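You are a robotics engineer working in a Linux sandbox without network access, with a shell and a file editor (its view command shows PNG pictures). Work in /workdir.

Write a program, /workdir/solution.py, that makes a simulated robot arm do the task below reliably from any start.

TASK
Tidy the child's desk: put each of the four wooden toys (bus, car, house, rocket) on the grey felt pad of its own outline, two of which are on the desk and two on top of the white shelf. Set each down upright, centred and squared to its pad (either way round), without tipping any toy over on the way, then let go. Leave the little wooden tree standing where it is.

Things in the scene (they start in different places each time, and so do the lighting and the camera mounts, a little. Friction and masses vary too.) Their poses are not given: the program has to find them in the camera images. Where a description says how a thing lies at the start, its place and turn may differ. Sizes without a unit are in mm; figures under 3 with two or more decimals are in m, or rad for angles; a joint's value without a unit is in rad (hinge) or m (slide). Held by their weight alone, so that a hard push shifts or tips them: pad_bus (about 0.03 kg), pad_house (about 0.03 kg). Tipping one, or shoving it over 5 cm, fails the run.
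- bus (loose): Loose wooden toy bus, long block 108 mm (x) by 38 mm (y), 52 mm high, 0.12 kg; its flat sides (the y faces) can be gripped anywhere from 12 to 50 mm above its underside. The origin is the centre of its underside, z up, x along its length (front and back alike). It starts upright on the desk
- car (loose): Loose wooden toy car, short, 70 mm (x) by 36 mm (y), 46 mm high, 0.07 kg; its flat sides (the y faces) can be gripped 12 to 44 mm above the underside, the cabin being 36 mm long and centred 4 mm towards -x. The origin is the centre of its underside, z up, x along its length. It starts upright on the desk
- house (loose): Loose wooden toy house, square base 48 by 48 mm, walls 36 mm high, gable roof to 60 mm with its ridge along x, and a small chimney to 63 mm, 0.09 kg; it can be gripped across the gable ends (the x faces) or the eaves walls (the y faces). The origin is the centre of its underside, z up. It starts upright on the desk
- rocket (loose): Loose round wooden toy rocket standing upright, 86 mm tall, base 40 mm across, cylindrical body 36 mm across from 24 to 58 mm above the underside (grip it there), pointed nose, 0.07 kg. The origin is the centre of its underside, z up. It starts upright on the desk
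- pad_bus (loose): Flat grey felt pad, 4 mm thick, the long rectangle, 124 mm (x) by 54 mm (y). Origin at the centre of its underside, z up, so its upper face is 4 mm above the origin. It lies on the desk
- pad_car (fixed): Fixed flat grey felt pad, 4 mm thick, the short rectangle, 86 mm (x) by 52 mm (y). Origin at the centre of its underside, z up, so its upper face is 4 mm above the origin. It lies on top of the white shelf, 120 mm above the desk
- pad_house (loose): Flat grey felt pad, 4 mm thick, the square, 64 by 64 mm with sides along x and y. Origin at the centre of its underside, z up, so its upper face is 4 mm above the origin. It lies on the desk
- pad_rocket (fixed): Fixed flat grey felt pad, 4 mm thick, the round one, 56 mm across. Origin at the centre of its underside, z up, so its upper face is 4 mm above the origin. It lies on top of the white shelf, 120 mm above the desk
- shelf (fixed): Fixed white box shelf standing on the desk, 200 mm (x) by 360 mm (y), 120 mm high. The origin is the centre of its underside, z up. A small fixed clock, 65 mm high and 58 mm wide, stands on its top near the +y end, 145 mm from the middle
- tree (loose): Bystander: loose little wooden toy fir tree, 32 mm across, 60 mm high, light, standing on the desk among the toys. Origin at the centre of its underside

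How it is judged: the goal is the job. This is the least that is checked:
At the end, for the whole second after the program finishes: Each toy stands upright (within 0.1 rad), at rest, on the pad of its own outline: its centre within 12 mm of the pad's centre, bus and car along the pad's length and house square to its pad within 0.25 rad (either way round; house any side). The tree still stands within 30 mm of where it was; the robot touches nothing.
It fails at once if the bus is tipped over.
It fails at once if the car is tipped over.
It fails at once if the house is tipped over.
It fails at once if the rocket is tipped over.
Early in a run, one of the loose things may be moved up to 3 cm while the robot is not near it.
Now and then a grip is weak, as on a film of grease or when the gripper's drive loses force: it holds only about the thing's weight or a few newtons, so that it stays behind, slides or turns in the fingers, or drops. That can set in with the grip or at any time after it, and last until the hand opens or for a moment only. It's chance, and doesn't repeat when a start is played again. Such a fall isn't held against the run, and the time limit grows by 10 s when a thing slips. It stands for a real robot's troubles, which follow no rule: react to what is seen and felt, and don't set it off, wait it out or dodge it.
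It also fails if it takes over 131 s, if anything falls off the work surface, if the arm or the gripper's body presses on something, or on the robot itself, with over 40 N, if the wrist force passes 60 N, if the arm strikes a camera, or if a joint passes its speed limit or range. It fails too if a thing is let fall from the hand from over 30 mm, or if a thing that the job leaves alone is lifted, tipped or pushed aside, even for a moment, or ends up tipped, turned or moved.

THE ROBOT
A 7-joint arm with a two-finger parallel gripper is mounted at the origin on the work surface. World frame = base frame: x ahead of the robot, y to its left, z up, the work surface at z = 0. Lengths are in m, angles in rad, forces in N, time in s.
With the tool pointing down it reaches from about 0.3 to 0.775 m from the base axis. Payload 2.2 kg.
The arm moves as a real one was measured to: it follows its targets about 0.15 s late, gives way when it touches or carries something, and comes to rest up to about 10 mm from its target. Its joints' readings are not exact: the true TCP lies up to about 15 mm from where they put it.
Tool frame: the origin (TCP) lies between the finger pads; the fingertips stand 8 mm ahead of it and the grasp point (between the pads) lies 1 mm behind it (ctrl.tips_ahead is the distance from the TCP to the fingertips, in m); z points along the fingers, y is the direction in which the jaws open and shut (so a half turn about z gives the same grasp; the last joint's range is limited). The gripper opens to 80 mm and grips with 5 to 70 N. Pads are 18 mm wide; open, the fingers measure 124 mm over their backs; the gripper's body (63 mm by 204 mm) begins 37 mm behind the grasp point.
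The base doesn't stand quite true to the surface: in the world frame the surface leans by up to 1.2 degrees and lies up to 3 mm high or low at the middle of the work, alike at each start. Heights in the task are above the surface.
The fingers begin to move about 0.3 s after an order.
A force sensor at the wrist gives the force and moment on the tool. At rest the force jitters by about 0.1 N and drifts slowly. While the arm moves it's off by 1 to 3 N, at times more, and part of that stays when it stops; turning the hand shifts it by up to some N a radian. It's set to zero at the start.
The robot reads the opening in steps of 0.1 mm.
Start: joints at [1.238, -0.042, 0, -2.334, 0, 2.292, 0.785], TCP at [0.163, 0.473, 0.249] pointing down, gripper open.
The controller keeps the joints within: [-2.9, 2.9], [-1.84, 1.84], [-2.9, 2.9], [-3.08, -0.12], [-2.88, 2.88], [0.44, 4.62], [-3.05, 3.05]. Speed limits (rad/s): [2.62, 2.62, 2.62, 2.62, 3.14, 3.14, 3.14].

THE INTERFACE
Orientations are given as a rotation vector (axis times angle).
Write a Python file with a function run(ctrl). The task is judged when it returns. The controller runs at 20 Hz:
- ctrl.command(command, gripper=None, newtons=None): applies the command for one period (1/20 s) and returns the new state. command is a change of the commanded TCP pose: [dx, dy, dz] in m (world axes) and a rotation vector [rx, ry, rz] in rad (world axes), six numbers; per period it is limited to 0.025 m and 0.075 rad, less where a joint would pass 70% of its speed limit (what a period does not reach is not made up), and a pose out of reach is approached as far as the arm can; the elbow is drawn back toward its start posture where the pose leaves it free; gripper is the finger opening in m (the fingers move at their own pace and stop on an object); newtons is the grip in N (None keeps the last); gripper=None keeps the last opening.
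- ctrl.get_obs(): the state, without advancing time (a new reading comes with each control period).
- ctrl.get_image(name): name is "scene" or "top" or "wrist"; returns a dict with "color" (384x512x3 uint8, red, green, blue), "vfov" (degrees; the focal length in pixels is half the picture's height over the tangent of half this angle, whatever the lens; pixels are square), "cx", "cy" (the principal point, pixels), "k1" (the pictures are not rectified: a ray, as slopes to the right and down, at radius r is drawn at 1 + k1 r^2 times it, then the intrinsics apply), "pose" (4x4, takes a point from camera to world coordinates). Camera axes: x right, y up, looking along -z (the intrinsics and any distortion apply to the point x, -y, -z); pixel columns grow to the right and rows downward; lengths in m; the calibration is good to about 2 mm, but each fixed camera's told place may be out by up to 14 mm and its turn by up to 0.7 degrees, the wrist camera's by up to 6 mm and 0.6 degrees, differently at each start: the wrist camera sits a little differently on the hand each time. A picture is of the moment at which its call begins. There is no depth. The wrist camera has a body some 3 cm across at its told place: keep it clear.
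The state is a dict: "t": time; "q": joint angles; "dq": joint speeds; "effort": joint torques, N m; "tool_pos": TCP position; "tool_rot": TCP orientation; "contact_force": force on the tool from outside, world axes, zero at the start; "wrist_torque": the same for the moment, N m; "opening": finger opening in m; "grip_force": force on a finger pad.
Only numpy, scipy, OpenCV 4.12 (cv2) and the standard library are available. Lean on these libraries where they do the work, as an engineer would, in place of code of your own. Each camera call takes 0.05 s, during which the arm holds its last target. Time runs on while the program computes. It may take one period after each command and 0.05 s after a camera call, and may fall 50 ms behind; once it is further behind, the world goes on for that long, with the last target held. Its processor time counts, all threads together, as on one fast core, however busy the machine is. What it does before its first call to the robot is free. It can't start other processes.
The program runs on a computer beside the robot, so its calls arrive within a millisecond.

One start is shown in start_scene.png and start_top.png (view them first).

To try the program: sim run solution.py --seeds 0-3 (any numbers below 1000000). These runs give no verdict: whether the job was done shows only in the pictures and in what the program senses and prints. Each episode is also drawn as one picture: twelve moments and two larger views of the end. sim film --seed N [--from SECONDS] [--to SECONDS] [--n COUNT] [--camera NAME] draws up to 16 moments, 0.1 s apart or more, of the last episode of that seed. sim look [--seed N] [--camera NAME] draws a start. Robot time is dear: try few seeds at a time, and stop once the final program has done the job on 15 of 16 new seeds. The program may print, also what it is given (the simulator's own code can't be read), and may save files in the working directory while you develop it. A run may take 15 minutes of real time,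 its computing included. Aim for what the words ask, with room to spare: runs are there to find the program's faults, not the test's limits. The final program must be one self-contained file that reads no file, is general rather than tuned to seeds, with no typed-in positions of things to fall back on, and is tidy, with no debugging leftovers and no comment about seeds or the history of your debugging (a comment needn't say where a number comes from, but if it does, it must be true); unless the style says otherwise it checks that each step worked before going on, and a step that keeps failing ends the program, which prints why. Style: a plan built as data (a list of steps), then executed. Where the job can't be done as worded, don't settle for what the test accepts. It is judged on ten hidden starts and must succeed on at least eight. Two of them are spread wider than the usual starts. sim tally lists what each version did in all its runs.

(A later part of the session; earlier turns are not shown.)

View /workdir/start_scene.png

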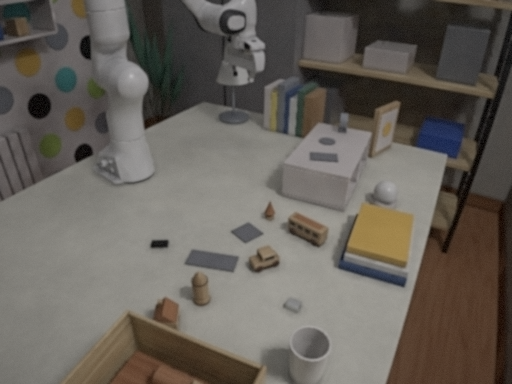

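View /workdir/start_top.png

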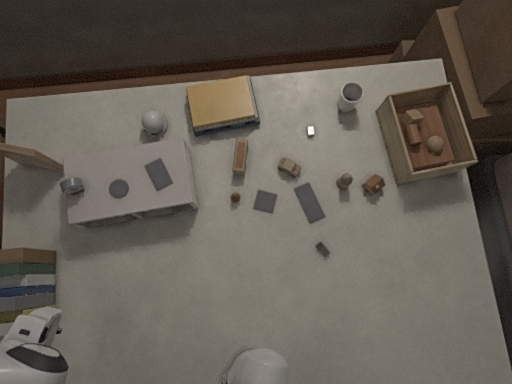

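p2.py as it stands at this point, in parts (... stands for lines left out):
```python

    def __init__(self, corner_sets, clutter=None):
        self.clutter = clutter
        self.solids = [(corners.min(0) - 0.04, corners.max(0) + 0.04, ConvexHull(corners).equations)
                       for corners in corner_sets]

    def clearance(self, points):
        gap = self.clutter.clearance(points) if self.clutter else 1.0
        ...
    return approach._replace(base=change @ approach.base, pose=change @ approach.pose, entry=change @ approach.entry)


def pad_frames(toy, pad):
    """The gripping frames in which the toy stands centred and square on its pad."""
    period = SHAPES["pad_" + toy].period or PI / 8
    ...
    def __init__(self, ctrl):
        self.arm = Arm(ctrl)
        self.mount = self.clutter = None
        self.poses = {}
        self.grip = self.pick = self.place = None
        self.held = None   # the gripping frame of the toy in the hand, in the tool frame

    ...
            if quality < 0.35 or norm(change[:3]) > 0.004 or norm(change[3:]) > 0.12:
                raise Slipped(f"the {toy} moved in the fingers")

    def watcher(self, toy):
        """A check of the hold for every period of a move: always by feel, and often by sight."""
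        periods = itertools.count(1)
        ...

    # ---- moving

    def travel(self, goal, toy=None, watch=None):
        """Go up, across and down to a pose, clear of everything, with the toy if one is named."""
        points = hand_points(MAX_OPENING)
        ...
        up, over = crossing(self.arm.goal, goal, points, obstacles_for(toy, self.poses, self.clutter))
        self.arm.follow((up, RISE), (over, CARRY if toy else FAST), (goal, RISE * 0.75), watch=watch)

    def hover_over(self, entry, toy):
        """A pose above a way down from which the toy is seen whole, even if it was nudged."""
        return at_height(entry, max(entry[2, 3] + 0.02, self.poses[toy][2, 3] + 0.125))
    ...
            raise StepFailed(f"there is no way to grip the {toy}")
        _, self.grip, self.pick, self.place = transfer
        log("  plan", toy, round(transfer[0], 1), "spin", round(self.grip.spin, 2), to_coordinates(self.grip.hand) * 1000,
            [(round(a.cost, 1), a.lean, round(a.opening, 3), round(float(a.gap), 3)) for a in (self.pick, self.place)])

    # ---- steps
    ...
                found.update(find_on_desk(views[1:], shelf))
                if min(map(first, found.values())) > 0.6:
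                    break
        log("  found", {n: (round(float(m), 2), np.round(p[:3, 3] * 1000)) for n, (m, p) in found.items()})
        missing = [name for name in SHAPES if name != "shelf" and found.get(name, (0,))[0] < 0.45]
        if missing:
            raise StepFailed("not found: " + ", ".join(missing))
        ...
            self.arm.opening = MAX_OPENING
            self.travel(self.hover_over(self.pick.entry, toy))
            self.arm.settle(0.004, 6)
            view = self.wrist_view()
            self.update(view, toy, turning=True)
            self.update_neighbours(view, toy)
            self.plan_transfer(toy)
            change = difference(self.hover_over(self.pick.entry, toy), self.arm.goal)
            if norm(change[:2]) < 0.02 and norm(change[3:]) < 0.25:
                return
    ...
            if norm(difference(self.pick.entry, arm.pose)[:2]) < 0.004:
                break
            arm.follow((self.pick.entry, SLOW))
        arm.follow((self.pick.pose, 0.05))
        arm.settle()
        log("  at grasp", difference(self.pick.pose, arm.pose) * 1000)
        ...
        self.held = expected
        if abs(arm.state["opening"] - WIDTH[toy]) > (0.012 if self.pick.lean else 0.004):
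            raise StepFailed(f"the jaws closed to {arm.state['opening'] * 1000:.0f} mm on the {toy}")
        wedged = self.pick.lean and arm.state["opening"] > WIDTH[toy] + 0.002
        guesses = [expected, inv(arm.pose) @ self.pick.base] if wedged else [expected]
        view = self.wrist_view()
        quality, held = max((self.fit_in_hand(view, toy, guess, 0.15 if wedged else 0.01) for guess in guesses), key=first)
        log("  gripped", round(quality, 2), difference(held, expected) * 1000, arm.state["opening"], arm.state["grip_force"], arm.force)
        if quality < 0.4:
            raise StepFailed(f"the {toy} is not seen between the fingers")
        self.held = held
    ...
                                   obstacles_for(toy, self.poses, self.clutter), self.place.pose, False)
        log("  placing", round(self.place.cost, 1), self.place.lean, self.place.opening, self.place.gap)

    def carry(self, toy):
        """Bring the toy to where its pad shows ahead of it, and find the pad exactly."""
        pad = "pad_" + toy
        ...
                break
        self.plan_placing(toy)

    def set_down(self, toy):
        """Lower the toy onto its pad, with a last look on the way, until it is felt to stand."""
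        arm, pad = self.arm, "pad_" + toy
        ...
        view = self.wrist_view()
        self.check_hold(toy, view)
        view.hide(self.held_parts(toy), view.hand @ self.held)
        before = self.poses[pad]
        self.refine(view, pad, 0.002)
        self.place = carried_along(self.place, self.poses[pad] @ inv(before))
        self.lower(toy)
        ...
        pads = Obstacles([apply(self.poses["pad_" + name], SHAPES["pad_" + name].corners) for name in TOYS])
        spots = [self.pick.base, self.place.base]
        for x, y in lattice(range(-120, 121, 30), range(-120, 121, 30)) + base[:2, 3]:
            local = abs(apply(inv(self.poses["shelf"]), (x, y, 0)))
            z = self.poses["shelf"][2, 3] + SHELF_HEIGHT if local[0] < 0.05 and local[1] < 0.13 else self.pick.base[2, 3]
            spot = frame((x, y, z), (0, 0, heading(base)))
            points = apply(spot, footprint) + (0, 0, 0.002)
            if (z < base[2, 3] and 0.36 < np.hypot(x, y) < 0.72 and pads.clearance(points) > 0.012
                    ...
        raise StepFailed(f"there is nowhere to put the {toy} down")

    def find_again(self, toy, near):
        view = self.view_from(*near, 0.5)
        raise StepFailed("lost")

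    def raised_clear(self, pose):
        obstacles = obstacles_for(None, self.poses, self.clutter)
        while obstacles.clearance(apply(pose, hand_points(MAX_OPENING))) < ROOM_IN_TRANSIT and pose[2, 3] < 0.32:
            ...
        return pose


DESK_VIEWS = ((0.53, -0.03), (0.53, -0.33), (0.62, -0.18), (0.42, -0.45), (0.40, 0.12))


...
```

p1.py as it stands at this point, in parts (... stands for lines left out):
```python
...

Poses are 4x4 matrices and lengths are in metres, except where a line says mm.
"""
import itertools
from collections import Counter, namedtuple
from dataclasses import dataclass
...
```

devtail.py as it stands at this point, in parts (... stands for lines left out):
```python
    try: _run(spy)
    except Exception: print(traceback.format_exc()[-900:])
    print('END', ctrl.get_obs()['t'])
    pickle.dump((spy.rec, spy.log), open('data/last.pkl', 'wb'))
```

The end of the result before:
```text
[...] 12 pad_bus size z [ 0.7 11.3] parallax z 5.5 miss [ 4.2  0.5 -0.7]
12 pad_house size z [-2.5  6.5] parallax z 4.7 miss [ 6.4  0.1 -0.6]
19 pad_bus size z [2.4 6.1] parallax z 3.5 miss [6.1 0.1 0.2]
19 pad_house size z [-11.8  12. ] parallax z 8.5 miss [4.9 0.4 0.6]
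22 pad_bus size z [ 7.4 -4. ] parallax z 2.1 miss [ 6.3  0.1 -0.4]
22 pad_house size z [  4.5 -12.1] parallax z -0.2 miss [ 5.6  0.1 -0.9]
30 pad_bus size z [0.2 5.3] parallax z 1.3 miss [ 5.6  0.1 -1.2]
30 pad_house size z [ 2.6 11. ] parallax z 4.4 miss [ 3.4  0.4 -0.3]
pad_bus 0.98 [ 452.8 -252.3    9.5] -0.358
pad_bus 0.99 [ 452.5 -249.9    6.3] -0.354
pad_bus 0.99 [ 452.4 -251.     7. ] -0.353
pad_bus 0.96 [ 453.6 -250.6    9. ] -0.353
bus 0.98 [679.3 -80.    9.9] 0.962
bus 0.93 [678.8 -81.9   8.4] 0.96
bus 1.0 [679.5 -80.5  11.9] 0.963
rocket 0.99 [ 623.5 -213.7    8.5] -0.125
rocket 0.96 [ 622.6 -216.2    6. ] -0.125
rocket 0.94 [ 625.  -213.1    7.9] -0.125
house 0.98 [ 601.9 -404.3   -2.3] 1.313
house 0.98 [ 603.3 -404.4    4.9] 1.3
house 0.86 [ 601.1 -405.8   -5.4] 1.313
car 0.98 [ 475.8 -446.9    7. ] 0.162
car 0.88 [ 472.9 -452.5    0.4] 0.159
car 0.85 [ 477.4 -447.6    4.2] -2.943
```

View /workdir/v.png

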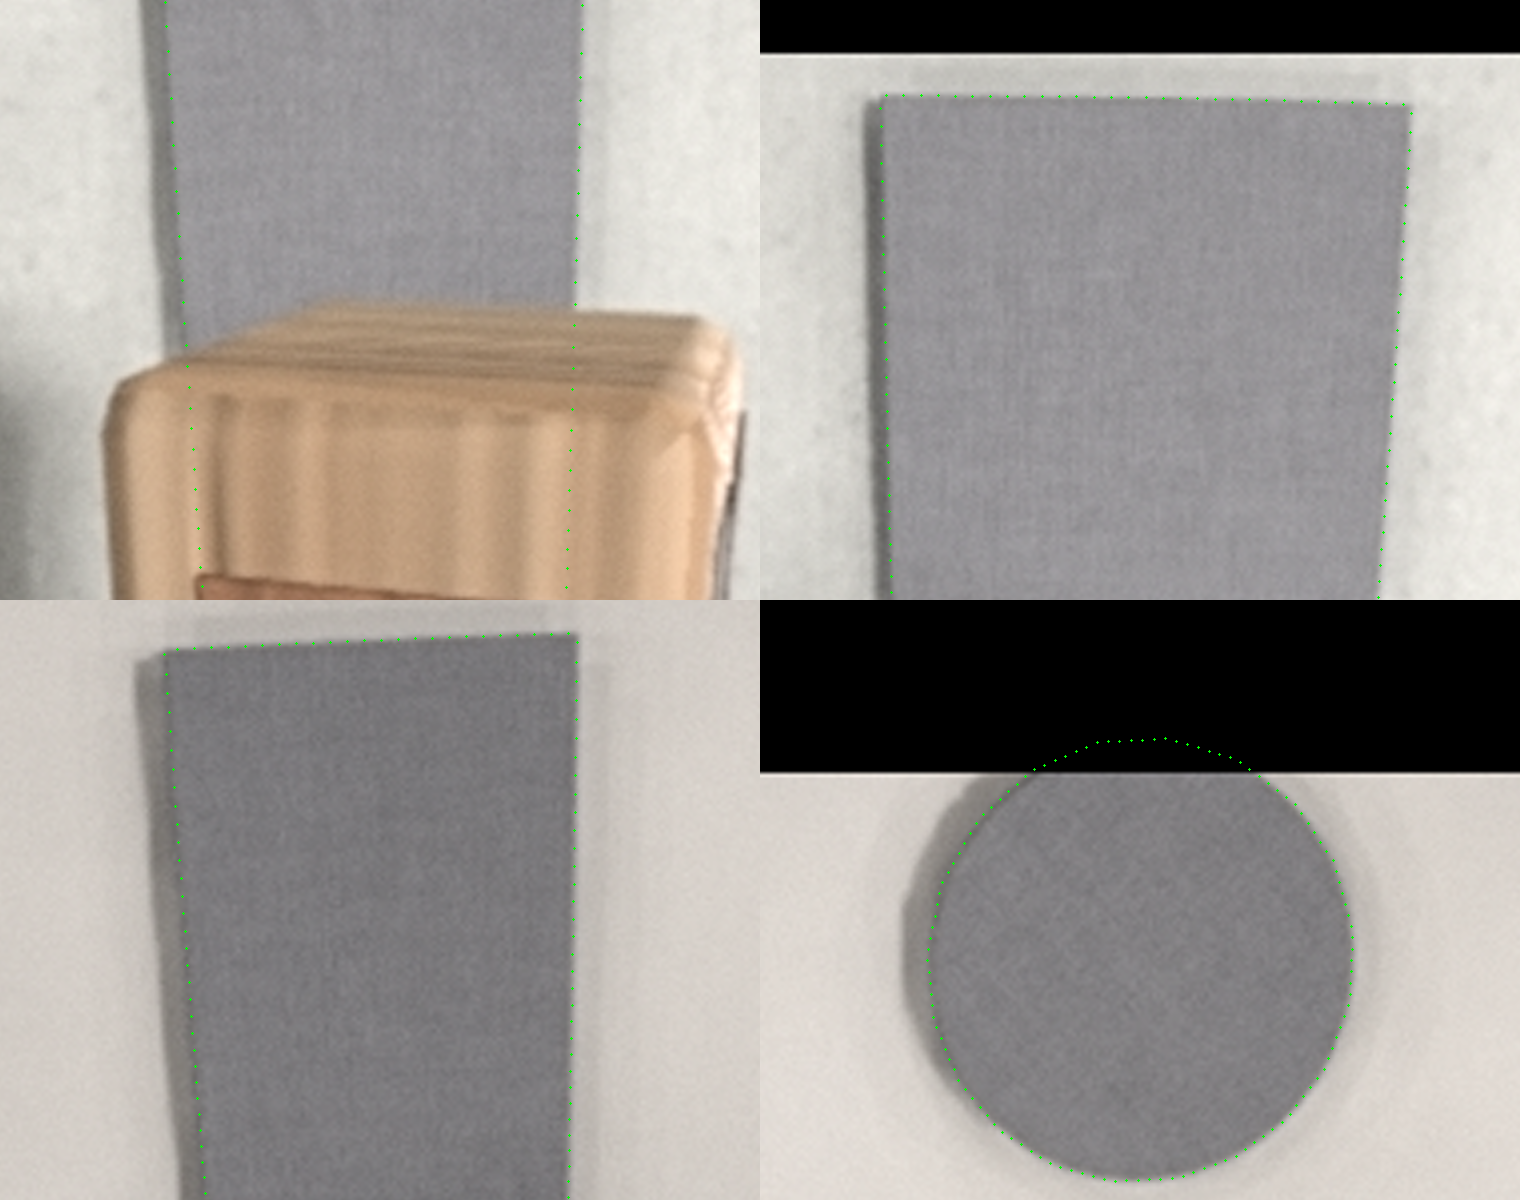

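```bash
cd /workdir; python3 - <<'E'
s=open('/workdir/p2.py').read()
def rep(a,b):
    global s
    assert a in s,a
    s=s.replace(a,b)
rep('''        self.solids = [(corners.min(0) - 0.04, corners.max(0) + 0.04, ConvexHull(corners).equations)
                       for corners in corner_sets]''','''        self.solids = [(corners.min(0) - 0.04, corners.max(0) + 0.04,
                        np.vstack([ConvexHull(corners).equations, (0, 0, 1, -corners[:, 2].max())]))
                       for corners in corner_sets]''')
a=s.index("        wedged = self.pick.lean");b=s.index("        log(\"  gripped\"")
s=s[:a]+'''        view = self.wrist_view()
        if self.pick.lean:   # the toy may have tilted with the jaws, or be wedged upright between them
            standing = inv(arm.pose) @ self.pick.base
            guesses = [moved(expected, share * difference(standing, expected)) for share in (0, 0.5, 1)]
            _, expected = max((self.fit_in_hand(view, toy, guess, roll=0.1) for guess in guesses), key=first)
        _, held = self.fit_in_hand(view, toy, expected)
        quality, held = self.fit_in_hand(view, toy, held)
'''+s[b:]
rep('difference(held, expected) * 1000, arm.state["opening"]','difference(held, self.held) * 1000, arm.state["opening"]')
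a=s.index("    def carry(");b=s.index("    def set_down(")
s=s[:a]+'''    def lookout(self, toy, view):
        """A pose above the pad from which much of the pad shows past the toy in the hand."""
        pad, view = "pad_" + toy, copy.copy(view)
        rim = self.poses[pad] @ np.diag((1.25, 1.25, 1, 1))
        options = []
        for x, y in lattice((0, -20, -40, -60), (0, -90, 90)):
            pose = self.raised_clear(self.place.base @ shift(x, y, 0.07) @ inv(self.held), toy)
            view.pose = pose @ self.mount
            detour = norm(pose[:3, 3] - self.place.pose[:3, 3])
            share = view.shows(SHAPES[pad], rim)
            options.append((4 * detour + 20 * overreach(pose) - min(share, 0.5) - share / 2, pose))
        return min(options, key=first)[1]

    def carry(self, toy):
        """Bring the toy to where its pad can be seen, and find the pad exactly."""
        view = self.view_past(toy)
        for _ in range(2):
            self.plan_placing(toy)
            self.travel(self.lookout(toy, view), toy, self.watcher(toy))
            self.arm.settle(0.004, 4)
            view = self.view_past(toy)
            self.update_neighbours(view, toy)
            if self.update(view, "pad_" + toy, turning=True) < 0.018:
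                break
        self.plan_placing(toy)

'''+s[b:]
rep('''        view = self.wrist_view()
        self.check_hold(toy, view)
        view.hide(self.held_parts(toy), view.hand @ self.held)
        before = self.poses[pad]
        self.refine(view, pad, 0.002)''','''        before = self.poses[pad]
        self.refine(self.view_past(toy), pad, 0.002)''')
rep('''    def watcher(''','''    def view_past(self, toy):
        """A wrist picture in which the hold has been checked and the toy is then ignored."""
        view = self.wrist_view()
        self.check_hold(toy, view)
        view.hide(self.held_parts(toy), view.hand @ self.held)
        return view

    def watcher(''')
a=s.index("    def raised_clear");b=s.index("DESK_VIEWS = ")
s=s[:a].rstrip()+"\n\n\n"+s[b:]
a=s.index("    def travel(");b=s.index("    def hover_over")
s=s[:a]+'''    def moving_points(self, toy):
        """Points on the hand and on the toy in it, if one is named, in the tool frame."""
        if not toy:
            return hand_points(MAX_OPENING)
        corners = apply(self.held, np.vstack(self.held_parts(toy)))
        between = [(corners + np.roll(corners, k, axis=0)) / 2 for k in (0, 1, 2)]
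        return np.vstack([hand_points(MAX_OPENING), *between])

    def raised_clear(self, pose, toy=None):
        points, obstacles = self.moving_points(toy), obstacles_for(toy, self.poses, self.clutter)
        while obstacles.clearance(apply(pose, points)) < ROOM_IN_TRANSIT and pose[2, 3] < 0.32:
            pose = shift(z=0.01) @ pose
        return pose

    def travel(self, goal, toy=None, watch=None):
        """Go up, across and down to a pose, clear of everything, with the toy if one is named."""
        up, over = crossing(self.arm.goal, goal, self.moving_points(toy), obstacles_for(toy, self.poses, self.clutter))
        self.arm.follow((up, RISE), (over, CARRY if toy else FAST), (goal, RISE * 0.75), watch=watch)

'''+s[b:]
rep('''        view = self.view_from(*near, 0.5)
        raise StepFailed("lost")
''','''        """Look for a toy that was lost near a place, on the desk and on the shelf."""
        shape, shelf = SHAPES[toy], self.poses["shelf"]
        for x, y in (near, *DESK_VIEWS[:2], shelf[:2, 3]):
            view, sightings = self.view_from(x, y, 0.5), [(0, None)]
            for name in WOODEN:
                if name != toy and locate(view, SHAPES[name], self.poses[name], 0.015)[0] > 0.7:
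                    view.hide(SHAPES[name].parts, self.poses[name], 2)
            for (middle, half_width), z in itertools.product(wooden_spots(view), (0, SHELF_HEIGHT)):
                start = view.on_level(view.project(middle), z + 0.03)
                if over_shelf(shelf, start) == bool(z):
                    start = shift(*start[:2], z + self.desk_level)
                    sightings.append(rated(view, shape, *locate(view, shape, start, half_width, shape.turns())))
            merit, pose = max(sightings, key=first)
            log("  again", merit, pose is not None and pose[:3, 3] * 1000)
            if merit > 0.6:
                self.poses[toy] = frame(pose[:3, 3], (0, 0, heading(pose)))
                return
        raise StepFailed(f"the {toy} is not seen standing anywhere")
''')
rep('''def pad_frames''','''def over_shelf(shelf, point, margin=0.0):
    return bool((abs(apply(inv(shelf), point)[:2]) < np.array([0.1, 0.18]) + margin).all())


def pad_frames''')
rep('''            local = abs(apply(inv(self.poses["shelf"]), (x, y, 0)))
            z = self.poses["shelf"][2, 3] + SHELF_HEIGHT if local[0] < 0.05 and local[1] < 0.13 else self.pick.base[2, 3]
''','''            z = self.desk_level + SHELF_HEIGHT * over_shelf(self.poses["shelf"], (x, y, 0), -0.05)
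''')
rep("        self.poses = {}\n","        self.poses, self.desk_level = {}, 0.0\n")
rep('''        arm.follow((self.pick.pose, 0.05))''','''        if self.pick.base[2, 3] < SHELF_HEIGHT / 2:
            self.desk_level = self.pick.base[2, 3]
        arm.follow((self.pick.pose, 0.05))''')
rep('''        log("  found",''','''        0 and log("  found",''')
rep('''        missing = [name''','''        log("  merits", {n: round(float(m), 2) for n, (m, p) in found.items()})
        missing = [name''')
rep("round(a.cost, 1)","round(float(a.cost), 1)")
open('/workdir/p2.py','w').write(s)
s=open('/workdir/p1.py').read()
s=s.replace("import itertools","import copy\nimport itertools")
open('/workdir/p1.py','w').write(s)
s=open('/workdir/devtail.py').read()
s=s.replace("    pickle.dump((spy.rec, spy.log), open('data/last.pkl', 'wb'))","""    for i in range(0, len(spy.rec), 80): pickle.dump((spy.rec[i:i+80], spy.log if i == 0 else []), open('data/last%d.part' % (i // 80), 'wb'))""")
open('/workdir/devtail.py','w').write(s)
E
cat > go.sh <<'E'
#!/bin/bash
cat p1.py p2.py devtail.py > dev.py
for s in "$@"; do sim run dev.py --seeds $s > data/out$s.txt
python3 -c "
import pickle,glob,os
R=[];L=[]
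for f in sorted(glob.glob('data/last*.part')):
    r,l=pickle.load(open(f,'rb'));R+=r;L+=l;os.remove(f)
pickle.dump((R,L),open('data/run$s.pkl','wb'))"
grep -vE ' (sight|grasp|lift|carry|set_down|release|check) [a-z]+$' data/out$s.txt | cut -c5-; done
E
./go.sh 11 30 22
```

```text
 11: ran (75.26 s, 4.31 s of it while the program computed)
aks (forces smoothed over 0.04 s; joint_speed as a share of its limit): {'wrist_N': 4.15, 'joint_speed': 0.7}
inted:
0.0 calibrate None
0.1 survey None
3.6   shelf 0.9743589743589743 0.967741935483871 [-5.1  1.7 -3.4  2.9 -0.3  8.7]
8.6   merits {'pad_car': 0.93, 'pad_rocket': 0.95, 'bus': 0.76, 'house': 0.89, 'car': 0.81, 'rocket': 0.93, 'tree': 0.8, 'pad_bus': 0.95, 'pad_house': 0.93}
9.7   plan bus 28.8 spin 3.14 [   0.    0.   42.    0. -450.   -0.] [(0.6, 0.0, 0.062, 0.031), (21.2, 0.39, 0.08, 0.009)]
11.7   update bus 0.99 [ 5.7 13.2  8.5  1.2  0.6 -0.3]
11.7   neighbour car 0.83 [-2.  10.  -0.7 -4.1  3.2  8.8]
12.3   plan bus 28.2 spin 3.14 [   0.    0.   42.    0. -450.   -0.] [(0.0, 0.0, 0.062, 0.031), (21.3, 0.39, 0.08, 0.009)]
13.6   refine bus 0.99 [ 0.7  0.8 -2.5 -3.1 -2.4 -0.2]
15.3   at grasp [-0.5  0.7  0.6 -4.1  0.4 -0.7]
16.0   gripped 0.96 [ -1.8  -0.1  -1.8   0.3 -25.8  -2.3] 0.037801 34.99653875827789 [-0.5  0.8  0.3]
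17.1   placing 21.3 0.39 0.08 0.009267190195145825
18.8   update pad_bus 1.0 [ -5.   13.1   0.1 -13.7  -0.4  20.4]
18.8   placing 57.9 0.39 0.08 -0.0004068673596754335
19.8   hold 0.93 [  0.5   0.3  -1.9  -0.2 -15.1   0.2] 0.037801 34.996617436409
20.2   hold 0.93 [  0.5   0.3  -2.1   0.2 -11.6   1.3] 0.037801 34.99686777591705
20.2   hold 0.93 [  0.5   0.3  -2.1   0.8 -13.5   0.7] 0.037801 34.9969482421875
20.2   refine pad_bus 0.86 [ 0.7 -2.2 -0.   0.1 -0.2 13.3]
21.9   touched True [ 0.7  0.5  2.4  3.  -3.6 -1.2] [-1.3 -0.   2.9]
26.5   update bus 0.75 [ 7.6 -4.8  4.6 -0.4 -4.   0.2]
26.5   refine pad_bus 0.93 [  3.4  -5.3  -1.7  -0.4   2.7 -23.3]
26 s: the bus is 5.0 mm and 0.02 rad off its pad
26.5   plan house 1.3 spin 3.14 [ 0.  0. 32.  0.  0. -0.] [(0.3, 0.0, 0.072, 0.031), (0.0, 0.0, 0.072, 0.066)]
28.5   update house 0.9 [ 4.7  9.4  4.4 -3.6  2.1  5.5]
28.5   plan house 1.0 spin 3.14 [ 0.  0. 32.  0.  0. -0.] [(0.0, 0.0, 0.072, 0.029), (0.0, 0.0, 0.072, 0.066)]
29.7   refine house 0.88 [ 1.   0.8 -0.2 -2.9  1.2  3. ]
31.5   at grasp [-0.6  0.8 -1.3  2.5 -0.7 -1.8]
32.2   gripped 1.0 [ -0.1  -0.3  -3.6  -6.  -40.3   3.3] 0.047792 34.98072803020477 [-0.2  0.2  0.5]
33.2   hold 0.87 [-1.  -0.2  1.6 -2.7 36.3 -6.1] 0.047792 34.99731659889221
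33.3   hold 0.84 [-1.  -0.2  1.7 -3.4 40.1 -5. ] 0.047792 34.996737241744995
33.3   placing 0.0 0.0 0.07200000000000001 0.06329936996105517
33.6   hold 0.84 [-1.2 -0.3  1.7 -1.2 38.3 -4.5] 0.047792 34.997323751449585
34.0   hold 1.0 [-1.6 -0.2  2.   0.9 36.1  0.2] 0.047792 34.99698042869568
34.3   hold 1.0 [-1.9 -0.1  2.2  1.2 39.9 -2.3] 0.047792 34.996397495269775
34.7   hold 1.0 [-2.  -0.   2.2  0.9 39.2 -5. ] 0.047792 34.99744713306427
35.1   hold 0.98 [-2.  -0.   2.4 -0.2 39.2 -4.1] 0.047792 34.99766528606415
35.1   update pad_house 0.94 [ 6.8 11.   6.1  1.2  4.6 17.8]
35.1   placing 0.0 0.0 0.07200000000000001 0.061625667837890974
35.5   hold 0.98 [-2.  -0.   2.4  0.2 39.7 -3.6] 0.047792 34.996819496154785
35.8   hold 1.0 [-2.  -0.1  2.5 -0.5 40.4  1.8] 0.047792 34.99662637710571
36.2   hold 0.89 [-1.7 -0.3  2.5  4.4 51.   8.3] 0.047792 34.996397495269775
36.2   hold 0.89 [-1.7 -0.3  2.6  3.8 52.   8.1] 0.047792 34.997745752334595
36.2   refine pad_house 1.0 [-1.3  1.5 -0.5 -1.2  0.9 -7.5]
38.0   touched True [-0.8  0.2  2.5 -1.2 -3.7 -2.9] [-0.6  0.1  3.2]
40.9   update house 1.0 [-0.9 -1.9 -1.  -4.2 -2.8 10. ]
40.9   refine pad_house 0.77 [-0.9 -1.7 -3.1  1.  -0.2  4.1]
41 s: the house is 0.8 mm and 0.01 rad off its pad
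40.9   plan car 2.0 spin 3.14 [ 0.  0. 38.  0.  0. -0.] [(0.2, 0.0, 0.06, 0.03), (0.3, 0.0, 0.06, 0.02)]
42.0   update car 0.76 [-4.9 -1.2  5.8 -4.  -4.7  4.4]
42.0   plan car 1.8 spin 3.14 [ 0.  0. 38.  0.  0. -0.] [(0.0, 0.0, 0.06, 0.037), (0.3, 0.0, 0.06, 0.02)]
43.3   refine car 0.85 [  0.    2.   -0.8 -10.  -11.3  -7.9]
44.8   at grasp [-0.3  0.7 -0.   1.5 -1.4  1.1]
45.5   gripped 0.85 [ -1.1   0.2   0.7  -9.4 -11.1   8. ] 0.035844 34.97487008571625 [-0.3 -0.   0.1]
46.6   placing 0.0 0.0 0.06 0.02068765504919398
50.2   update pad_car 0.99 [ -2.1   0.9  -5.6 -12.3   4.6  11.7]
50.2   placing 0.0 0.0 0.06 0.015071792027594677
51.7   refine pad_car 0.95 [-0.5 -0.6  3.7 -0.8 -3.4 -2. ]
53.8   touched True [-1.9 -1.7 -1.6  0.9 -4.  -9. ] [-1.  -0.3  2.3]
56.3   update car 0.69 [ 4.8 -1.9  5.3  0.6 -3.7  1.3]
56.3   refine pad_car 0.89 [ 1.7 -1.6  0.6 -1.6 -3.9 -1.3]
56 s: the car is 2.4 mm and 0.00 rad off its pad
56.4   plan rocket 0.1 spin 4.71 [ 0.  0. 54.  0.  0. -0.] [(0.0, 0.0, 0.06, 0.039), (0.0, 0.0, 0.06, 0.048)]
59.3   update rocket 0.94 [ 3.   9.2  4.9 -8.7  7.6  0. ]
59.3   plan rocket 0.0 spin 4.71 [ 0.  0. 54.  0.  0. -0.] [(0.0, 0.0, 0.06, 0.045), (0.0, 0.0, 0.06, 0.048)]
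60.3   refine rocket 0.91 [ 0.8  0.1  0.3 -9.9  8.6 -0. ]
62.4   at grasp [-0.4  0.5  0.4  1.1 -0.8  0.1]
63.1   gripped 0.97 [ -1.3   0.   -0.1 -11.6 -17.4  -0.6] 0.035019999999999996 34.998354669343456 [-0.3  0.8  0.5]
64.2   placing 0.0 0.0 0.06 0.04802253741464643
65.2   hold 0.97 [-1.2 -0.   0.9 -1.7 12.7 -1.1] 0.035019999999999996 34.99632047114729
65.6   hold 0.97 [-1.3 -0.   0.9 -2.9 12.  -0.9] 0.035019999999999996 34.99591393428696
65.9   hold 0.97 [-1.3 -0.   0.9 -2.5 11.9 -1.2] 0.035019999999999996 34.996243608388674
66.6   hold 0.95 [-1.2 -0.1  0.9 -1.4 12.3 -0.8] 0.035019999999999996 34.9968581533156
67.0   hold 0.95 [-1.3 -0.   1.  -2.4 15.5 -0.8] 0.035019999999999996 34.99725471322686
68.0   update pad_rocket 0.96 [-1.3 -0.4 -0.7 -1.8  0.5 -0. ]
68.0   placing 0.0 0.0 0.06 0.04817088650947865
69.2   refine pad_rocket 0.99 [-2.5  0.8 -2.3  2.3 -3.7 -0. ]
71.1   touched True [ 0.3 -0.2  1.2  0.7 -2.4 -0.4] [-0.9 -0.5  3.9]
73.8   update rocket 0.88 [ 2.  -2.2  1.8 -0.3 -2.2 -0. ]
73.8   refine pad_rocket 0.91 [ 0.9 -1.1 -1.1 -1.1 -2.2  0. ]
74 s: the rocket is 1.8 mm and 0.00 rad off its pad
All four toys stand on their pads.
END 73.8417
 11 drawn, picture: /workdir/pics/film_11_11.png
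n
 30: ran (83.18 s, 2.77 s of it while the program computed)
aks (forces smoothed over 0.04 s; joint_speed as a share of its limit): {'wrist_N': 4.36, 'joint_speed': 0.44}
inted:
0.0 calibrate None
0.1 survey None
3.5   shelf 0.9083333333333333 0.7413793103448276 [-5.7 -1.3 -1.6  4.7 -1.9  2.6]
8.2   merits {'pad_car': 0.75, 'pad_rocket': 0.9, 'bus': 0.75, 'house': 0.92, 'car': 0.82, 'rocket': 0.94, 'tree': 0.97, 'pad_bus': 0.7, 'pad_house': 0.97}
8.7   plan bus 4.4 spin 0 [24.  0. 31.  0.  0. -0.] [(0.4, 0.0, 0.062, 0.011), (0.5, 0.0, 0.062, 0.04)]
10.8   update bus 0.83 [ -2.1   5.7   7.   -0.9  -1.4 -30.1]
10.8   plan bus 4.1 spin 0 [24.  0. 31.  0.  0. -0.] [(0.0, 0.0, 0.062, 0.014), (0.5, 0.0, 0.062, 0.04)]
12.0   refine bus 0.73 [-0.1 -0.1 -0.9 -7.   6.3 -1.8]
13.7   at grasp [-0.7  0.6 -1.3 -1.  -2.4  0.2]
14.4   gripped 0.86 [-2.   0.1  4.  15.7 18.2 11.4] 0.037801 34.85345005989075 [-0.2  0.4  0.3]
15.5   placing 0.0 0.0 0.062 0.05339894770740228
16.9   hold 0.78 [ -0.6   0.2   2.1  -4.4 -27.6   1.6] 0.037801 34.84709143638611
19.0   update pad_bus 0.93 [-6.2  3.8  2.5  0.1 -0.3 13.3]
19.0   placing 0.0 0.0 0.062 0.05236917774089439
19.9   hold 0.86 [ 0.2 -0.1 -2.   2.4 15.8  5.5] 0.037801 34.848513007164
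19.9   refine pad_bus 0.98 [ 0.   0.8  1.1 -0.  -2.   0.1]
22.1   touched True [ 0.5 -0.6 -2.9 -2.3 -1.9  6.6] [-0.6  0.2  2.9]
24.8   update bus 0.78 [ 3.  -1.3  2.5  0.  -3.4  2.9]
24.8   refine pad_bus 0.95 [ 1.3 -0.2  2.2  0.3 -2.3 -0. ]
25 s: the bus is 2.9 mm and 0.00 rad off its pad
24.8   plan car 2.1 spin 0 [ 0.  0. 38.  0.  0. -0.] [(0.5, 0.0, 0.06, 0.021), (0.1, 0.0, 0.06, 0.018)]
26.6   update car 0.92 [ 2.8  6.2  4.6 -5.5 -3.3 -5. ]
26.6   plan car 1.6 spin 0 [ 0.  0. 38.  0.  0. -0.] [(0.0, 0.0, 0.06, 0.017), (0.1, 0.0, 0.06, 0.018)]
27.8   refine car 0.94 [-0.1  1.5  0.1  0.6 -2.   4.8]
28.9   at grasp [-0.2 -0.3 -1.2 -1.4  3.4  2.9]
29.7   gripped 0.91 [ 0.2 -0.1 -0.2 -2.1 26.   1.6] 0.035844 34.98094439506531 [ 0.1 -0.2  0.5]
30.7   placing 0.0 0.0 0.06 0.018852600884967485
31.8   hold 0.7 [-0.2 -0.2 -0.4 -1.6  5.4  3.1] 0.035844 34.97669577598572
34.0   update pad_car 1.0 [ -5.1  -2.6  -7.1  13.4 -16.6  -4.1]
34.0   placing 0.0 0.0 0.06 0.011803077005702017
35.5   refine pad_car 1.0 [-0.   0.7  3.8  0.8 -3.4  2.4]
37.5   touched True [-0.5 -0.7  0.4  1.8 -3.4  0.2] [-0.6 -0.5  3.8]
40.1   update car 0.82 [ 4.4  0.3  1.5  1.7 -2.6 -7.8]
40.1   refine pad_car 0.95 [ 1.3 -0.7 -1.5 -0.6 -2.3 -0.6]
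40 s: the car is 2.6 mm and 0.01 rad off its pad
40.2   plan rocket 0.1 spin 5.89 [ 0.  0. 54.  0.  0. -0.] [(0.0, 0.0, 0.06, 0.019), (0.0, 0.0, 0.06, 0.247)]
42.1   update rocket 0.92 [-4.3  4.3  6.6  2.5 -2.9 -0. ]
42.1   neighbour tree 0.92 [ -4.8   3.9   5.7  -1.9 -12.3  -0. ]
42.2   plan rocket 0.0 spin 5.89 [ 0.  0. 54.  0.  0. -0.] [(0.0, 0.0, 0.06, 0.015), (0.0, 0.0, 0.06, 0.247)]
42.9   refine rocket 0.91 [ 0.2  0.3  0.5  1.2 -4.4  0. ]
44.4   at grasp [-1.1  0.1 -1.2  1.1  1.2  0.1]
45.1   gripped 0.88 [ -2.2  -0.6   0.7   3.6 -23.7  -0.7] 0.035019999999999996 34.99979233123668 [0.2 0.3 0.5]
46.2   placing 0.0 0.0 0.06 0.24685287972408737
46.5   hold 0.89 [-1.8  0.1  1.2 -1.3 20.6  1.1] 0.035019999999999996 34.9998943828723
47.2   hold 0.88 [-0.5  0.6  1.4 -0.3 -2.3 -1.1] 0.035019999999999996 34.999234670995065
47.6   hold 0.93 [-2.1  0.2  1.7 -1.1 25.1  0.4] 0.035019999999999996 35.00015035326214
47.9   hold 0.86 [-2.3  0.4  2.2  0.1 27.  -0.2] 0.035019999999999996 34.9996687591738
48.3   hold 0.79 [-2.5  0.3  3.8 -2.8 17.9 -0.2] 0.035019999999999996 35.00073088311183
48 s: carry failed: the rocket moved in the fingers
48.3 recover rocket
48.3   found in hand 0.91 [-0.8  0.3  2.8  2.6 52.1  0.4]
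51.2   touched True [ 0.8  1.4 -0.6  5.7  2.5 -4. ] [-0.1  0.1  2.9]
53.2   plan rocket 0.0 spin 5.89 [ 0.  0. 54.  0.  0. -0.] [(0.0, 0.0, 0.06, 0.038), (0.0, 0.0, 0.06, 0.247)]
54.0   update rocket 0.93 [ 4.3 -0.3  4.1  3.5 -2.7 -0. ]
54.0   plan rocket 0.0 spin 5.89 [ 0.  0. 54.  0.  0. -0.] [(0.0, 0.0, 0.06, 0.233), (0.0, 0.0, 0.06, 0.247)]
55.0   refine rocket 0.92 [-0.7  0.4 -1.   6.4 -4.1 -0. ]
56.8   at grasp [-0.7 -0.3 -1.5  1.4  2.2 -1.3]
57.6   gripped 0.89 [ -1.3  -0.7  -0.2   0.2 -39.   -1.9] 0.035019999999999996 34.99874656816246 [0.5 0.4 0.1]
58.6   hold 0.71 [-2.   0.5  2.3  0.4 18.  -1.6] 0.035019999999999996 34.99587752739899
58.6   hold 0.8 [-2.1  0.6  2.   4.1 23.8 -1.3] 0.035019999999999996 34.99730755778728
58.6   placing 0.0 0.0 0.06 0.2468567292324786
59.0   hold 0.8 [-2.5  0.5  2.7  0.7 25.2 -1. ] 0.035019999999999996 34.99639093184669
59.3   hold 0.8 [-2.9  0.6  3.1  2.1 32.5 -1.3] 0.035019999999999996 34.99799655372044
59 s: carry failed: the rocket moved in the fingers
59.3 recover rocket
59.4   found in hand 0.86 [-0.9  0.5  3.   3.9 61.7  1.1]
62.4   touched True [ 0.3  0.3 -3.4  1.9 -2.2 -0.1] [-0.4  0.4  3.3]
64.4   plan rocket 0.0 spin 5.89 [ 0.  0. 54.  0.  0. -0.] [(0.0, 0.0, 0.06, 0.038), (0.0, 0.0, 0.06, 0.247)]
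65.3   update rocket 0.89 [ 4.2 -0.5  4.1  3.4 -3.1 -0. ]
65.3   plan rocket 0.0 spin 5.89 [ 0.  0. 54.  0.  0. -0.] [(0.0, 0.0, 0.06, 0.049), (0.0, 0.0, 0.06, 0.247)]
66.3   refine rocket 0.91 [-0.6  0.3 -0.8  4.  -2.2 -0. ]
67.8   at grasp [-1.2  0.1 -1.5  0.6  0.4  1. ]
68.5   gripped 0.83 [ -2.   -0.4   0.7  -0.2 -37.5  -1.7] 0.035019999999999996 34.99905583198597 [0.7 0.4 0. ]
69.5   hold 0.73 [-1.6  0.4  1.5  0.3 17.1 -1.1] 0.035019999999999996 34.997177305044715
69.6   hold 0.84 [-2.4  0.6  1.5  3.4 32.7 -1.4] 0.035019999999999996 34.997452702609735
69.6   placing 0.0 0.0 0.06 0.2472160826996244
69.9   hold 0.84 [-2.4  0.5  1.7  1.5 32.3 -1.3] 0.035019999999999996 34.99818620865881
70.3   hold 0.84 [-3.   0.6  2.7  1.5 36.4 -1.2] 0.035019999999999996 34.998470327632276
70 s: carry failed: the rocket moved in the fingers
70.3 recover rocket
70.3   found in hand 0.87 [-1.3  0.8  2.8 -0.2 49.6  0.9]
73.4   touched True [ 0.3  0.3 -3.5  1.8 -2.5  0.6] [-0.5  0.3  3.7]
75.4   plan rocket 0.0 spin 5.89 [ 0.  0. 54.  0.  0. -0.] [(0.0, 0.0, 0.06, 0.038), (0.0, 0.0, 0.06, 0.247)]
76.2   update rocket 0.89 [ 4.4 -0.4  4.1  3.3 -3.  -0. ]
76.2   plan rocket 0.0 spin 5.89 [ 0.  0. 54.  0.  0. -0.] [(0.0, 0.0, 0.06, 0.049), (0.0, 0.0, 0.06, 0.247)]
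77.2   refine rocket 0.89 [-0.4  0.1 -0.4  3.1 -5.2 -0. ]
77.8   refine rocket 0.95 [-0.2  0.1 -0.4  4.3 -2.2  0. ]
79.3   at grasp [-0.8  0.3 -1.1  0.1  1.6  0.9]
80.0   gripped 0.81 [ -2.   -0.1   0.4   0.2 -39.2  -1.9] 0.035019999999999996 34.998462832585346 [ 0.7  0.5 -0.1]
81.0   hold 0.77 [-1.3  0.2  1.6 -1.6 11.3 -1.7] 0.035226 22.917135923021306
81.1   hold 0.77 [-1.1  0.2  1.4 -2.9  8.7 -1.4] 0.035226 22.91781098481806
81.1   placing 0.0 0.0 0.06 0.24700351096387826
81.4   hold 0.77 [-1.1  0.1  1.4 -1.9  9.2 -1.4] 0.035226 22.917303120038923
81.8   hold 0.84 [-2.9  0.5  3.  -2.6 31.  -0.8] 0.035226 22.91814140916813
82 s: carry failed: the rocket moved in the fingers
Stopping after 4 failures: the rocket moved in the fingers
END 81.7917
 30 drawn, picture: /workdir/pics/film_12_30.png
n
 22: ran (105.23 s, 3.38 s of it while the program computed)
aks (forces smoothed over 0.04 s; joint_speed as a share of its limit): {'wrist_N': 5.05, 'joint_speed': 0.44}
inted:
0.0 calibrate None
0.1 survey None
3.6   shelf 0.9734513274336283 0.9107142857142857 [-5.3  1.9 -3.3  2.9  0.4  4.8]
8.4   merits {'pad_car': 0.86, 'pad_rocket': 0.75, 'bus': 0.68, 'house': 0.97, 'car': 0.63, 'rocket': 0.71, 'tree': 0.99, 'pad_bus': 0.95, 'pad_house': 0.97}
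8.8   plan bus 0.2 spin 0 [ 0.  0. 31.  0.  0. -0.] [(0.1, 0.0, 0.062, 0.053), (0.1, 0.0, 0.062, 0.016)]
10.6   update bus 0.82 [ 3.1  7.4  4.  -1.7  2.1 16.1]
10.6   plan bus 0.1 spin 0 [ 0.  0. 31.  0.  0. -0.] [(0.0, 0.0, 0.062, 0.049), (0.1, 0.0, 0.062, 0.016)]
11.9   refine bus 0.93 [-4.   0.8  0.5 -1.8  9.  -1.2]
13.6   at grasp [-0.2  0.2  0.1  1.2  0.6  0.5]
14.4   gripped 0.78 [-2.2 -0.4 -0.4  3.4 -0.8 -0.8] 0.037801 34.96009826660156 [-0.8  0.4  1. ]
15.4   placing 0.0 0.0 0.062 0.014751744386725898
16.1   hold 0.82 [  1.3  -0.5  -2.6  -0.1 -41.3   8.4] 0.037801 34.95675086975098
16.6   neighbour tree 0.84 [-6.6 10.   3.8 -2.3 -6.2 -0. ]
16.6   update pad_bus 0.84 [-4.5  8.2  4.   0.  -0.1 11.6]
16.6   placing 0.0 0.0 0.062 0.014919453759898602
17.0   hold 0.84 [  0.8   0.2  -1.5   1.3 -23.5  -0.3] 0.037801 34.95665431022644
17.6   hold 0.78 [  0.7   0.3  -1.4   1.8 -22.1  -3.3] 0.037801 34.956520199775696
17.6   refine pad_bus 0.97 [ 0.   0.9 -0.1  0.1  0.3  2.2]
19.5   touched True [ 0.5 -0.4  0.6 -1.4 -1.6  2.2] [-1.6  0.7  3.8]
22.3   update bus 0.78 [ 7.1 -3.   1.3 -1.   1.8 11.7]
22.3   refine pad_bus 0.95 [-3.3 -2.2  0.1 -1.1 -3.6 -1.4]
22 s: the bus is 10.9 mm and 0.01 rad off its pad
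22 s: check failed: the bus is not squarely on its pad
22.3   plan bus 0.0 spin 0 [ 0.  0. 31.  0.  0. -0.] [(0.0, 0.0, 0.062, 0.018), (0.0, 0.0, 0.062, 0.016)]
23.1   update bus 0.68 [-1.5  0.  -0.4 -0.7  0.8  3.1]
23.1   neighbour tree 0.88 [ 0.3 -1.5 -0.6 -1.3 -5.2  0. ]
23.2   plan bus 0.0 spin 0 [ 0.  0. 31.  0.  0. -0.] [(0.0, 0.0, 0.062, 0.018), (0.0, 0.0, 0.062, 0.017)]
24.4   refine bus 0.93 [ 2.5  1.1 -0.4  0.2 -6.5 -7. ]
25.8   at grasp [ -0.4   0.6  -1.5   2.8   3.6 -11.7]
26.5   gripped 0.92 [-0.4  0.5  2.6 -4.6 62.6  1.9] 0.037801 34.87158000469208 [-0.1  0.1  0.1]
27.5   hold 0.95 [ -5.8   0.3  15.1  -7.2 -13.4 -22.6] 0.038007 5.227774679660797
27 s: lift failed: the bus moved in the fingers
27.5 recover bus
27.6   found in hand 0.89 [ -6.4   0.1  13.9  -6.2 -39.4 -12.3]
29.2   touched True [-2.5  0.4  7.9  1.7  5.4 -2.5] [-0.2 -0.9  5. ]
31.0   plan bus 0.0 spin 0 [ 0.  0. 31.  0.  0. -0.] [(0.0, 0.0, 0.062, 0.025), (0.0, 0.0, 0.062, 0.017)]
31.8   update bus 0.91 [ 7.8 -1.6 -5.6 -0.8  0.4  9.8]
31.8   neighbour tree 0.92 [ 0.1  0.2 -0.3 -2.3 -4.  -0. ]
31.8   plan bus 0.0 spin 0 [ 0.  0. 31.  0.  0. -0.] [(0.0, 0.0, 0.062, 0.02), (0.0, 0.0, 0.062, 0.017)]
33.0   refine bus 0.91 [ 0.4  0.9 -3.2  0.7  1.8 -6.5]
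34.3   at grasp [-0.6 -0.  -1.  -0.4  1.3 -6.8]
35.1   gripped 0.89 [-0.9 -0.1  2.  -4.3 62.2 -1.9] 0.037801 34.9434095621109 [-0.2 -0.   0.2]
36.1   placing 0.0 0.0 0.062 0.01849243609530482
37.0   neighbour tree 0.87 [-0.6  0.6  0.3  2.5 -4.3  0. ]
37.0   update pad_bus 1.0 [ 3.3  0.8 -1.7 -0.3  0.4 -5.9]
37.0   placing 0.0 0.0 0.062 0.01644370545201744
38.0   refine pad_bus 0.97 [-0.2  0.6  0.9 -0.6 -0.3  6.5]
39.8   touched True [-0.5  0.2  0.9 -1.8 -2.8 -2.8] [-0.8  0.3  1.2]
42.5   update bus 0.84 [ 3.8 -1.9  4.  -1.   1.   7.6]
42.5   refine pad_bus 0.88 [ 0.6 -1.7 -0.2 -0.9 -4.8  1.1]
42 s: the bus is 2.7 mm and 0.01 rad off its pad
42.5   plan house 1.7 spin 0 [ 0.  0. 32.  0.  0. -0.] [(0.3, 0.0, 0.072, 0.018), (0.3, 0.0, 0.072, 0.012)]
44.0   update house 0.98 [-5.1  4.5  4.1  3.5 -7.5  6.7]
44.0   neighbour car 0.88 [  -3.7    2.7    0.4   -6.5   10.7 3137.8]
44.0   neighbour tree 0.96 [ 1.9 -5.2  2.6 -0.3 -6.2  0. ]
44.1   plan house 1.5 spin 0 [ 0.  0. 32.  0.  0. -0.] [(0.0, 0.0, 0.072, 0.022), (0.5, 0.0, 0.072, 0.01)]
45.2   refine house 0.92 [-0.5  1.4  0.   8.1 -7.1 -3.5]
47.1   at grasp [-1.1 -0.2 -0.8  0.5 -0.1  8.1]
47.8   gripped 0.93 [ 0.8  0.6 -3.5 -7.3 -2.2  5. ] 0.047792 34.98121798038483 [-0.3 -0.2  0.7]
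48.9   placing 4.8 0.0 0.07200000000000001 0.007834315536291686
52.1   update pad_house 0.95 [-2.4  6.9  4.7 -1.9 -2.7 13.9]
52.1   placing 0.0 0.0 0.07200000000000001 0.012500831213381941
53.4   refine pad_house 0.98 [ 1.6  2.3  0.6 -1.2  0.8  1.9]
55.3   touched True [ 0.6 -0.2  0.5 -2.3 -2.7 -2.9] [-0.6 -0.1  3.6]
58.2   update house 0.95 [-1.7 -1.9  2.7  1.5  2.   7.5]
58.2   refine pad_house 0.64 [ 1.  -2.  -3.7 -3.7  0.9 -8.2]
58 s: the house is 2.0 mm and 0.02 rad off its pad
58.2   plan car 8.9 spin 3.14 [  0.   0.  38.   0. 450.  -0.] [(0.2, 0.0, 0.06, 0.015), (1.8, 0.0, 0.06, 0.015)]
59.6   update car 0.85 [-2.3  8.   6.5 -2.2 -1.  18.8]
59.6   plan car 4.8 spin 3.14 [  0.   0.  38.   0. 250.  -0.] [(0.0, 0.0, 0.06, 0.011), (0.3, 0.0, 0.06, 0.01)]
61.1   refine car 0.81 [ 1.  -2.3 -2.3 -0.8  1.  -7.2]
62.5   at grasp [-1.3  0.7 -0.9 -5.1  4.3 -0.5]
63.2   gripped 0.89 [-1.4 -0.  -1.1  0.6 -9.4  3.2] 0.035844 34.89330857992172 [ 0.1 -0.1  0.4]
64.2   hold 0.78 [  1.6  -0.   -0.9  -2.  -21.1  -0.2] 0.035844 34.89095541648567
64.3   hold 0.78 [  1.7   0.   -0.9  -1.9 -21.6  -0.8] 0.035844 34.89120324142277
64.3   placing 0.0 0.0 0.06 0.0104729405241131
64.6   hold 0.67 [  1.5  -0.2  -0.6  -1.4 -13.6   4.6] 0.035844 34.89110128954053
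65.0   hold 0.75 [ 1.6  0.  -0.6 -0.3 -6.4  1.6] 0.035844 34.89122299477458
65.7   hold 0.65 [ -0.8  -0.2  -2.    0.  -45.1   3.2] 0.035844 34.89081563428044
66.0   hold 0.61 [ 1.3 -0.   0.1  1.1 -5.9  1.4] 0.035844 34.890956841409206
67.1   hold 0.78 [ 1.5 -0.1 -0.6  2.4 -9.2  4.1] 0.035844 34.89041198976338
67.3   hold 0.75 [  1.5  -0.1  -0.7   5.1 -12.2   2.7] 0.035844 34.89113526418805
67.3   neighbour house 0.74 [6.2 6.  1.1 4.7 2.4 1.3]
67.3   neighbour tree 0.98 [ 8.2  7.8  2.1  2.8 -1.6 -0. ]
67.4   update pad_car 0.99 [ 0.8  5.5 -6.9 -7.9 -5.2 -0.5]
67.4   placing 1.6 0.0 0.06 0.009963642071367185
67.7   hold 0.72 [  1.5  -0.1  -0.7   4.9 -11.5   2.4] 0.035844 34.89126750268042
71.3   refine pad_car 0.98 [ -4.5  -4.4   4.6   5.3 -13.1  -3.8]
73.2   touched True [-0.5 -0.7 -1.4  4.3  0.3 -2.3] [-0.3  0.2  2. ]
76.0   update car 0.69 [   5.3   -1.2    5.3   -1.2    1.8 3137.4]
76.0   refine pad_car 0.99 [ 2.3 -0.3 -1.2 -1.2 -5.5  2.1]
76 s: the car is 3.0 mm and 0.01 rad off its pad
76.1   plan rocket 0.1 spin 4.71 [ 0.  0. 54.  0.  0. -0.] [(0.0, 0.0, 0.06, 0.063), (0.1, 0.0, 0.06, 0.038)]
78.5   update rocket 0.9 [ -5.8   8.6   4.7 -11.1   3.    0. ]
78.5   plan rocket 0.1 spin 4.71 [ 0.  0. 54.  0.  0. -0.] [(0.0, 0.0, 0.06, 0.057), (0.1, 0.0, 0.06, 0.038)]
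79.6   refine rocket 0.84 [  0.5   0.5  -0.2 -16.    5.3   0. ]
81.7   at grasp [-0.2  0.6  0.7  1.5 -1.2  0.4]
82.5   gripped 0.86 [-2.  -0.2  2.1 -0.5 45.   0.6] 0.035019999999999996 34.999542351069216 [0.1 0.6 1. ]
83.5   placing 0.0 0.0 0.06 0.04871867000614416
84.5   hold 0.7 [-3.3  1.   4.   4.3 32.3 -1.1] 0.035019999999999996 34.999016248706525
84 s: carry failed: the rocket moved in the fingers
84.5 recover rocket
84.7   found in hand 0.79 [-0.5  0.3  0.4 -3.9 -2.  -0.7]
87.7   touched True [ 0.8  0.1 -2.   1.5 -3.6  2.8] [-0.4  0.6  4. ]
89.7   plan rocket 0.2 spin 5.11 [ 0.  0. 54.  0.  0. -0.] [(0.2, 0.0, 0.06, 0.014), (0.0, 0.0, 0.06, 0.039)]
90.8   update rocket 0.85 [ 1.8 -3.5  3.2 -4.4 -2.5  0. ]
90.8   plan rocket 0.0 spin 5.11 [ 0.  0. 54.  0.  0. -0.] [(0.0, 0.0, 0.06, 0.012), (0.0, 0.0, 0.06, 0.039)]
91.8   refine rocket 0.79 [-0.2  0.4 -0.5 -4.8 -2.7  0. ]
93.3   at grasp [-1.1  0.5 -1.4 -1.5  0.4 -4.7]
94.0   gripped 0.84 [-2.1 -0.   1.1 -7.6 -4.  -2.6] 0.034917 35.000412566772994 [0.2 0.4 0.4]
95.1   placing 0.0 0.0 0.06 0.03905466775740776
96.5   hold 0.88 [  1.6  -0.6  -1.2   5.2 -23.7  -0.1] 0.034917 34.99800711734103
96.8   hold 0.8 [-1.6 -0.2  1.2  5.9 22.1 -0.3] 0.034917 34.998101818811534
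97.2   hold 0.84 [-1.6 -0.3  1.1  2.1 22.5 -0.3] 0.034917 34.99809561113706
97.5   hold 0.96 [-2.2 -0.3  1.6  0.8 31.8  0.2] 0.034917 34.99931659508887
97.8   hold 0.96 [-2.1 -0.3  1.5 -0.2 30.8 -0.2] 0.034917 34.99879693487523
97.8   neighbour car 0.75 [  -3.1   -1.8   -4.5   -7.9   -2.6 3139.9]
97.8   update pad_rocket 0.92 [-2.4 -1.6 -3.9 -3.  -0.   0. ]
97.8   placing 0.0 0.0 0.06 0.0403618917717925
98.2   hold 0.93 [-2.3 -0.2  1.6  1.6 33.1  0.1] 0.034917 34.99915323548308
98.5   hold 0.91 [-1.6 -0.3  1.1  2.3 22.   0.9] 0.034917 34.99923587689796
98.9   hold 0.88 [-2.  -0.3  1.6  6.  26.9  0.5] 0.034917 34.998572535136816
99.0   hold 0.84 [-2.5 -0.3  1.9  6.3 34.3  1.1] 0.034917 34.9994678595219
99.0   refine pad_rocket 0.79 [-0.9  0.4 -0.8 -2.9 -1.1  0. ]
101.0   touched True [-0.1 -0.1 -0.1  0.6 -2.5 -0.4] [-0.6 -0.1  3.6]
103.7   update rocket 0.84 [ 3.3 -1.3  3.7  0.7 -3.7  0. ]
103.7   refine pad_rocket 1.0 [ 0.8 -0.8 -0.2 -1.3 -0.2 -0. ]
104 s: the rocket is 2.5 mm and 0.00 rad off its pad
All four toys stand on their pads.
END 103.7333
 22 drawn, picture: /workdir/pics/film_13_22.png
n
```

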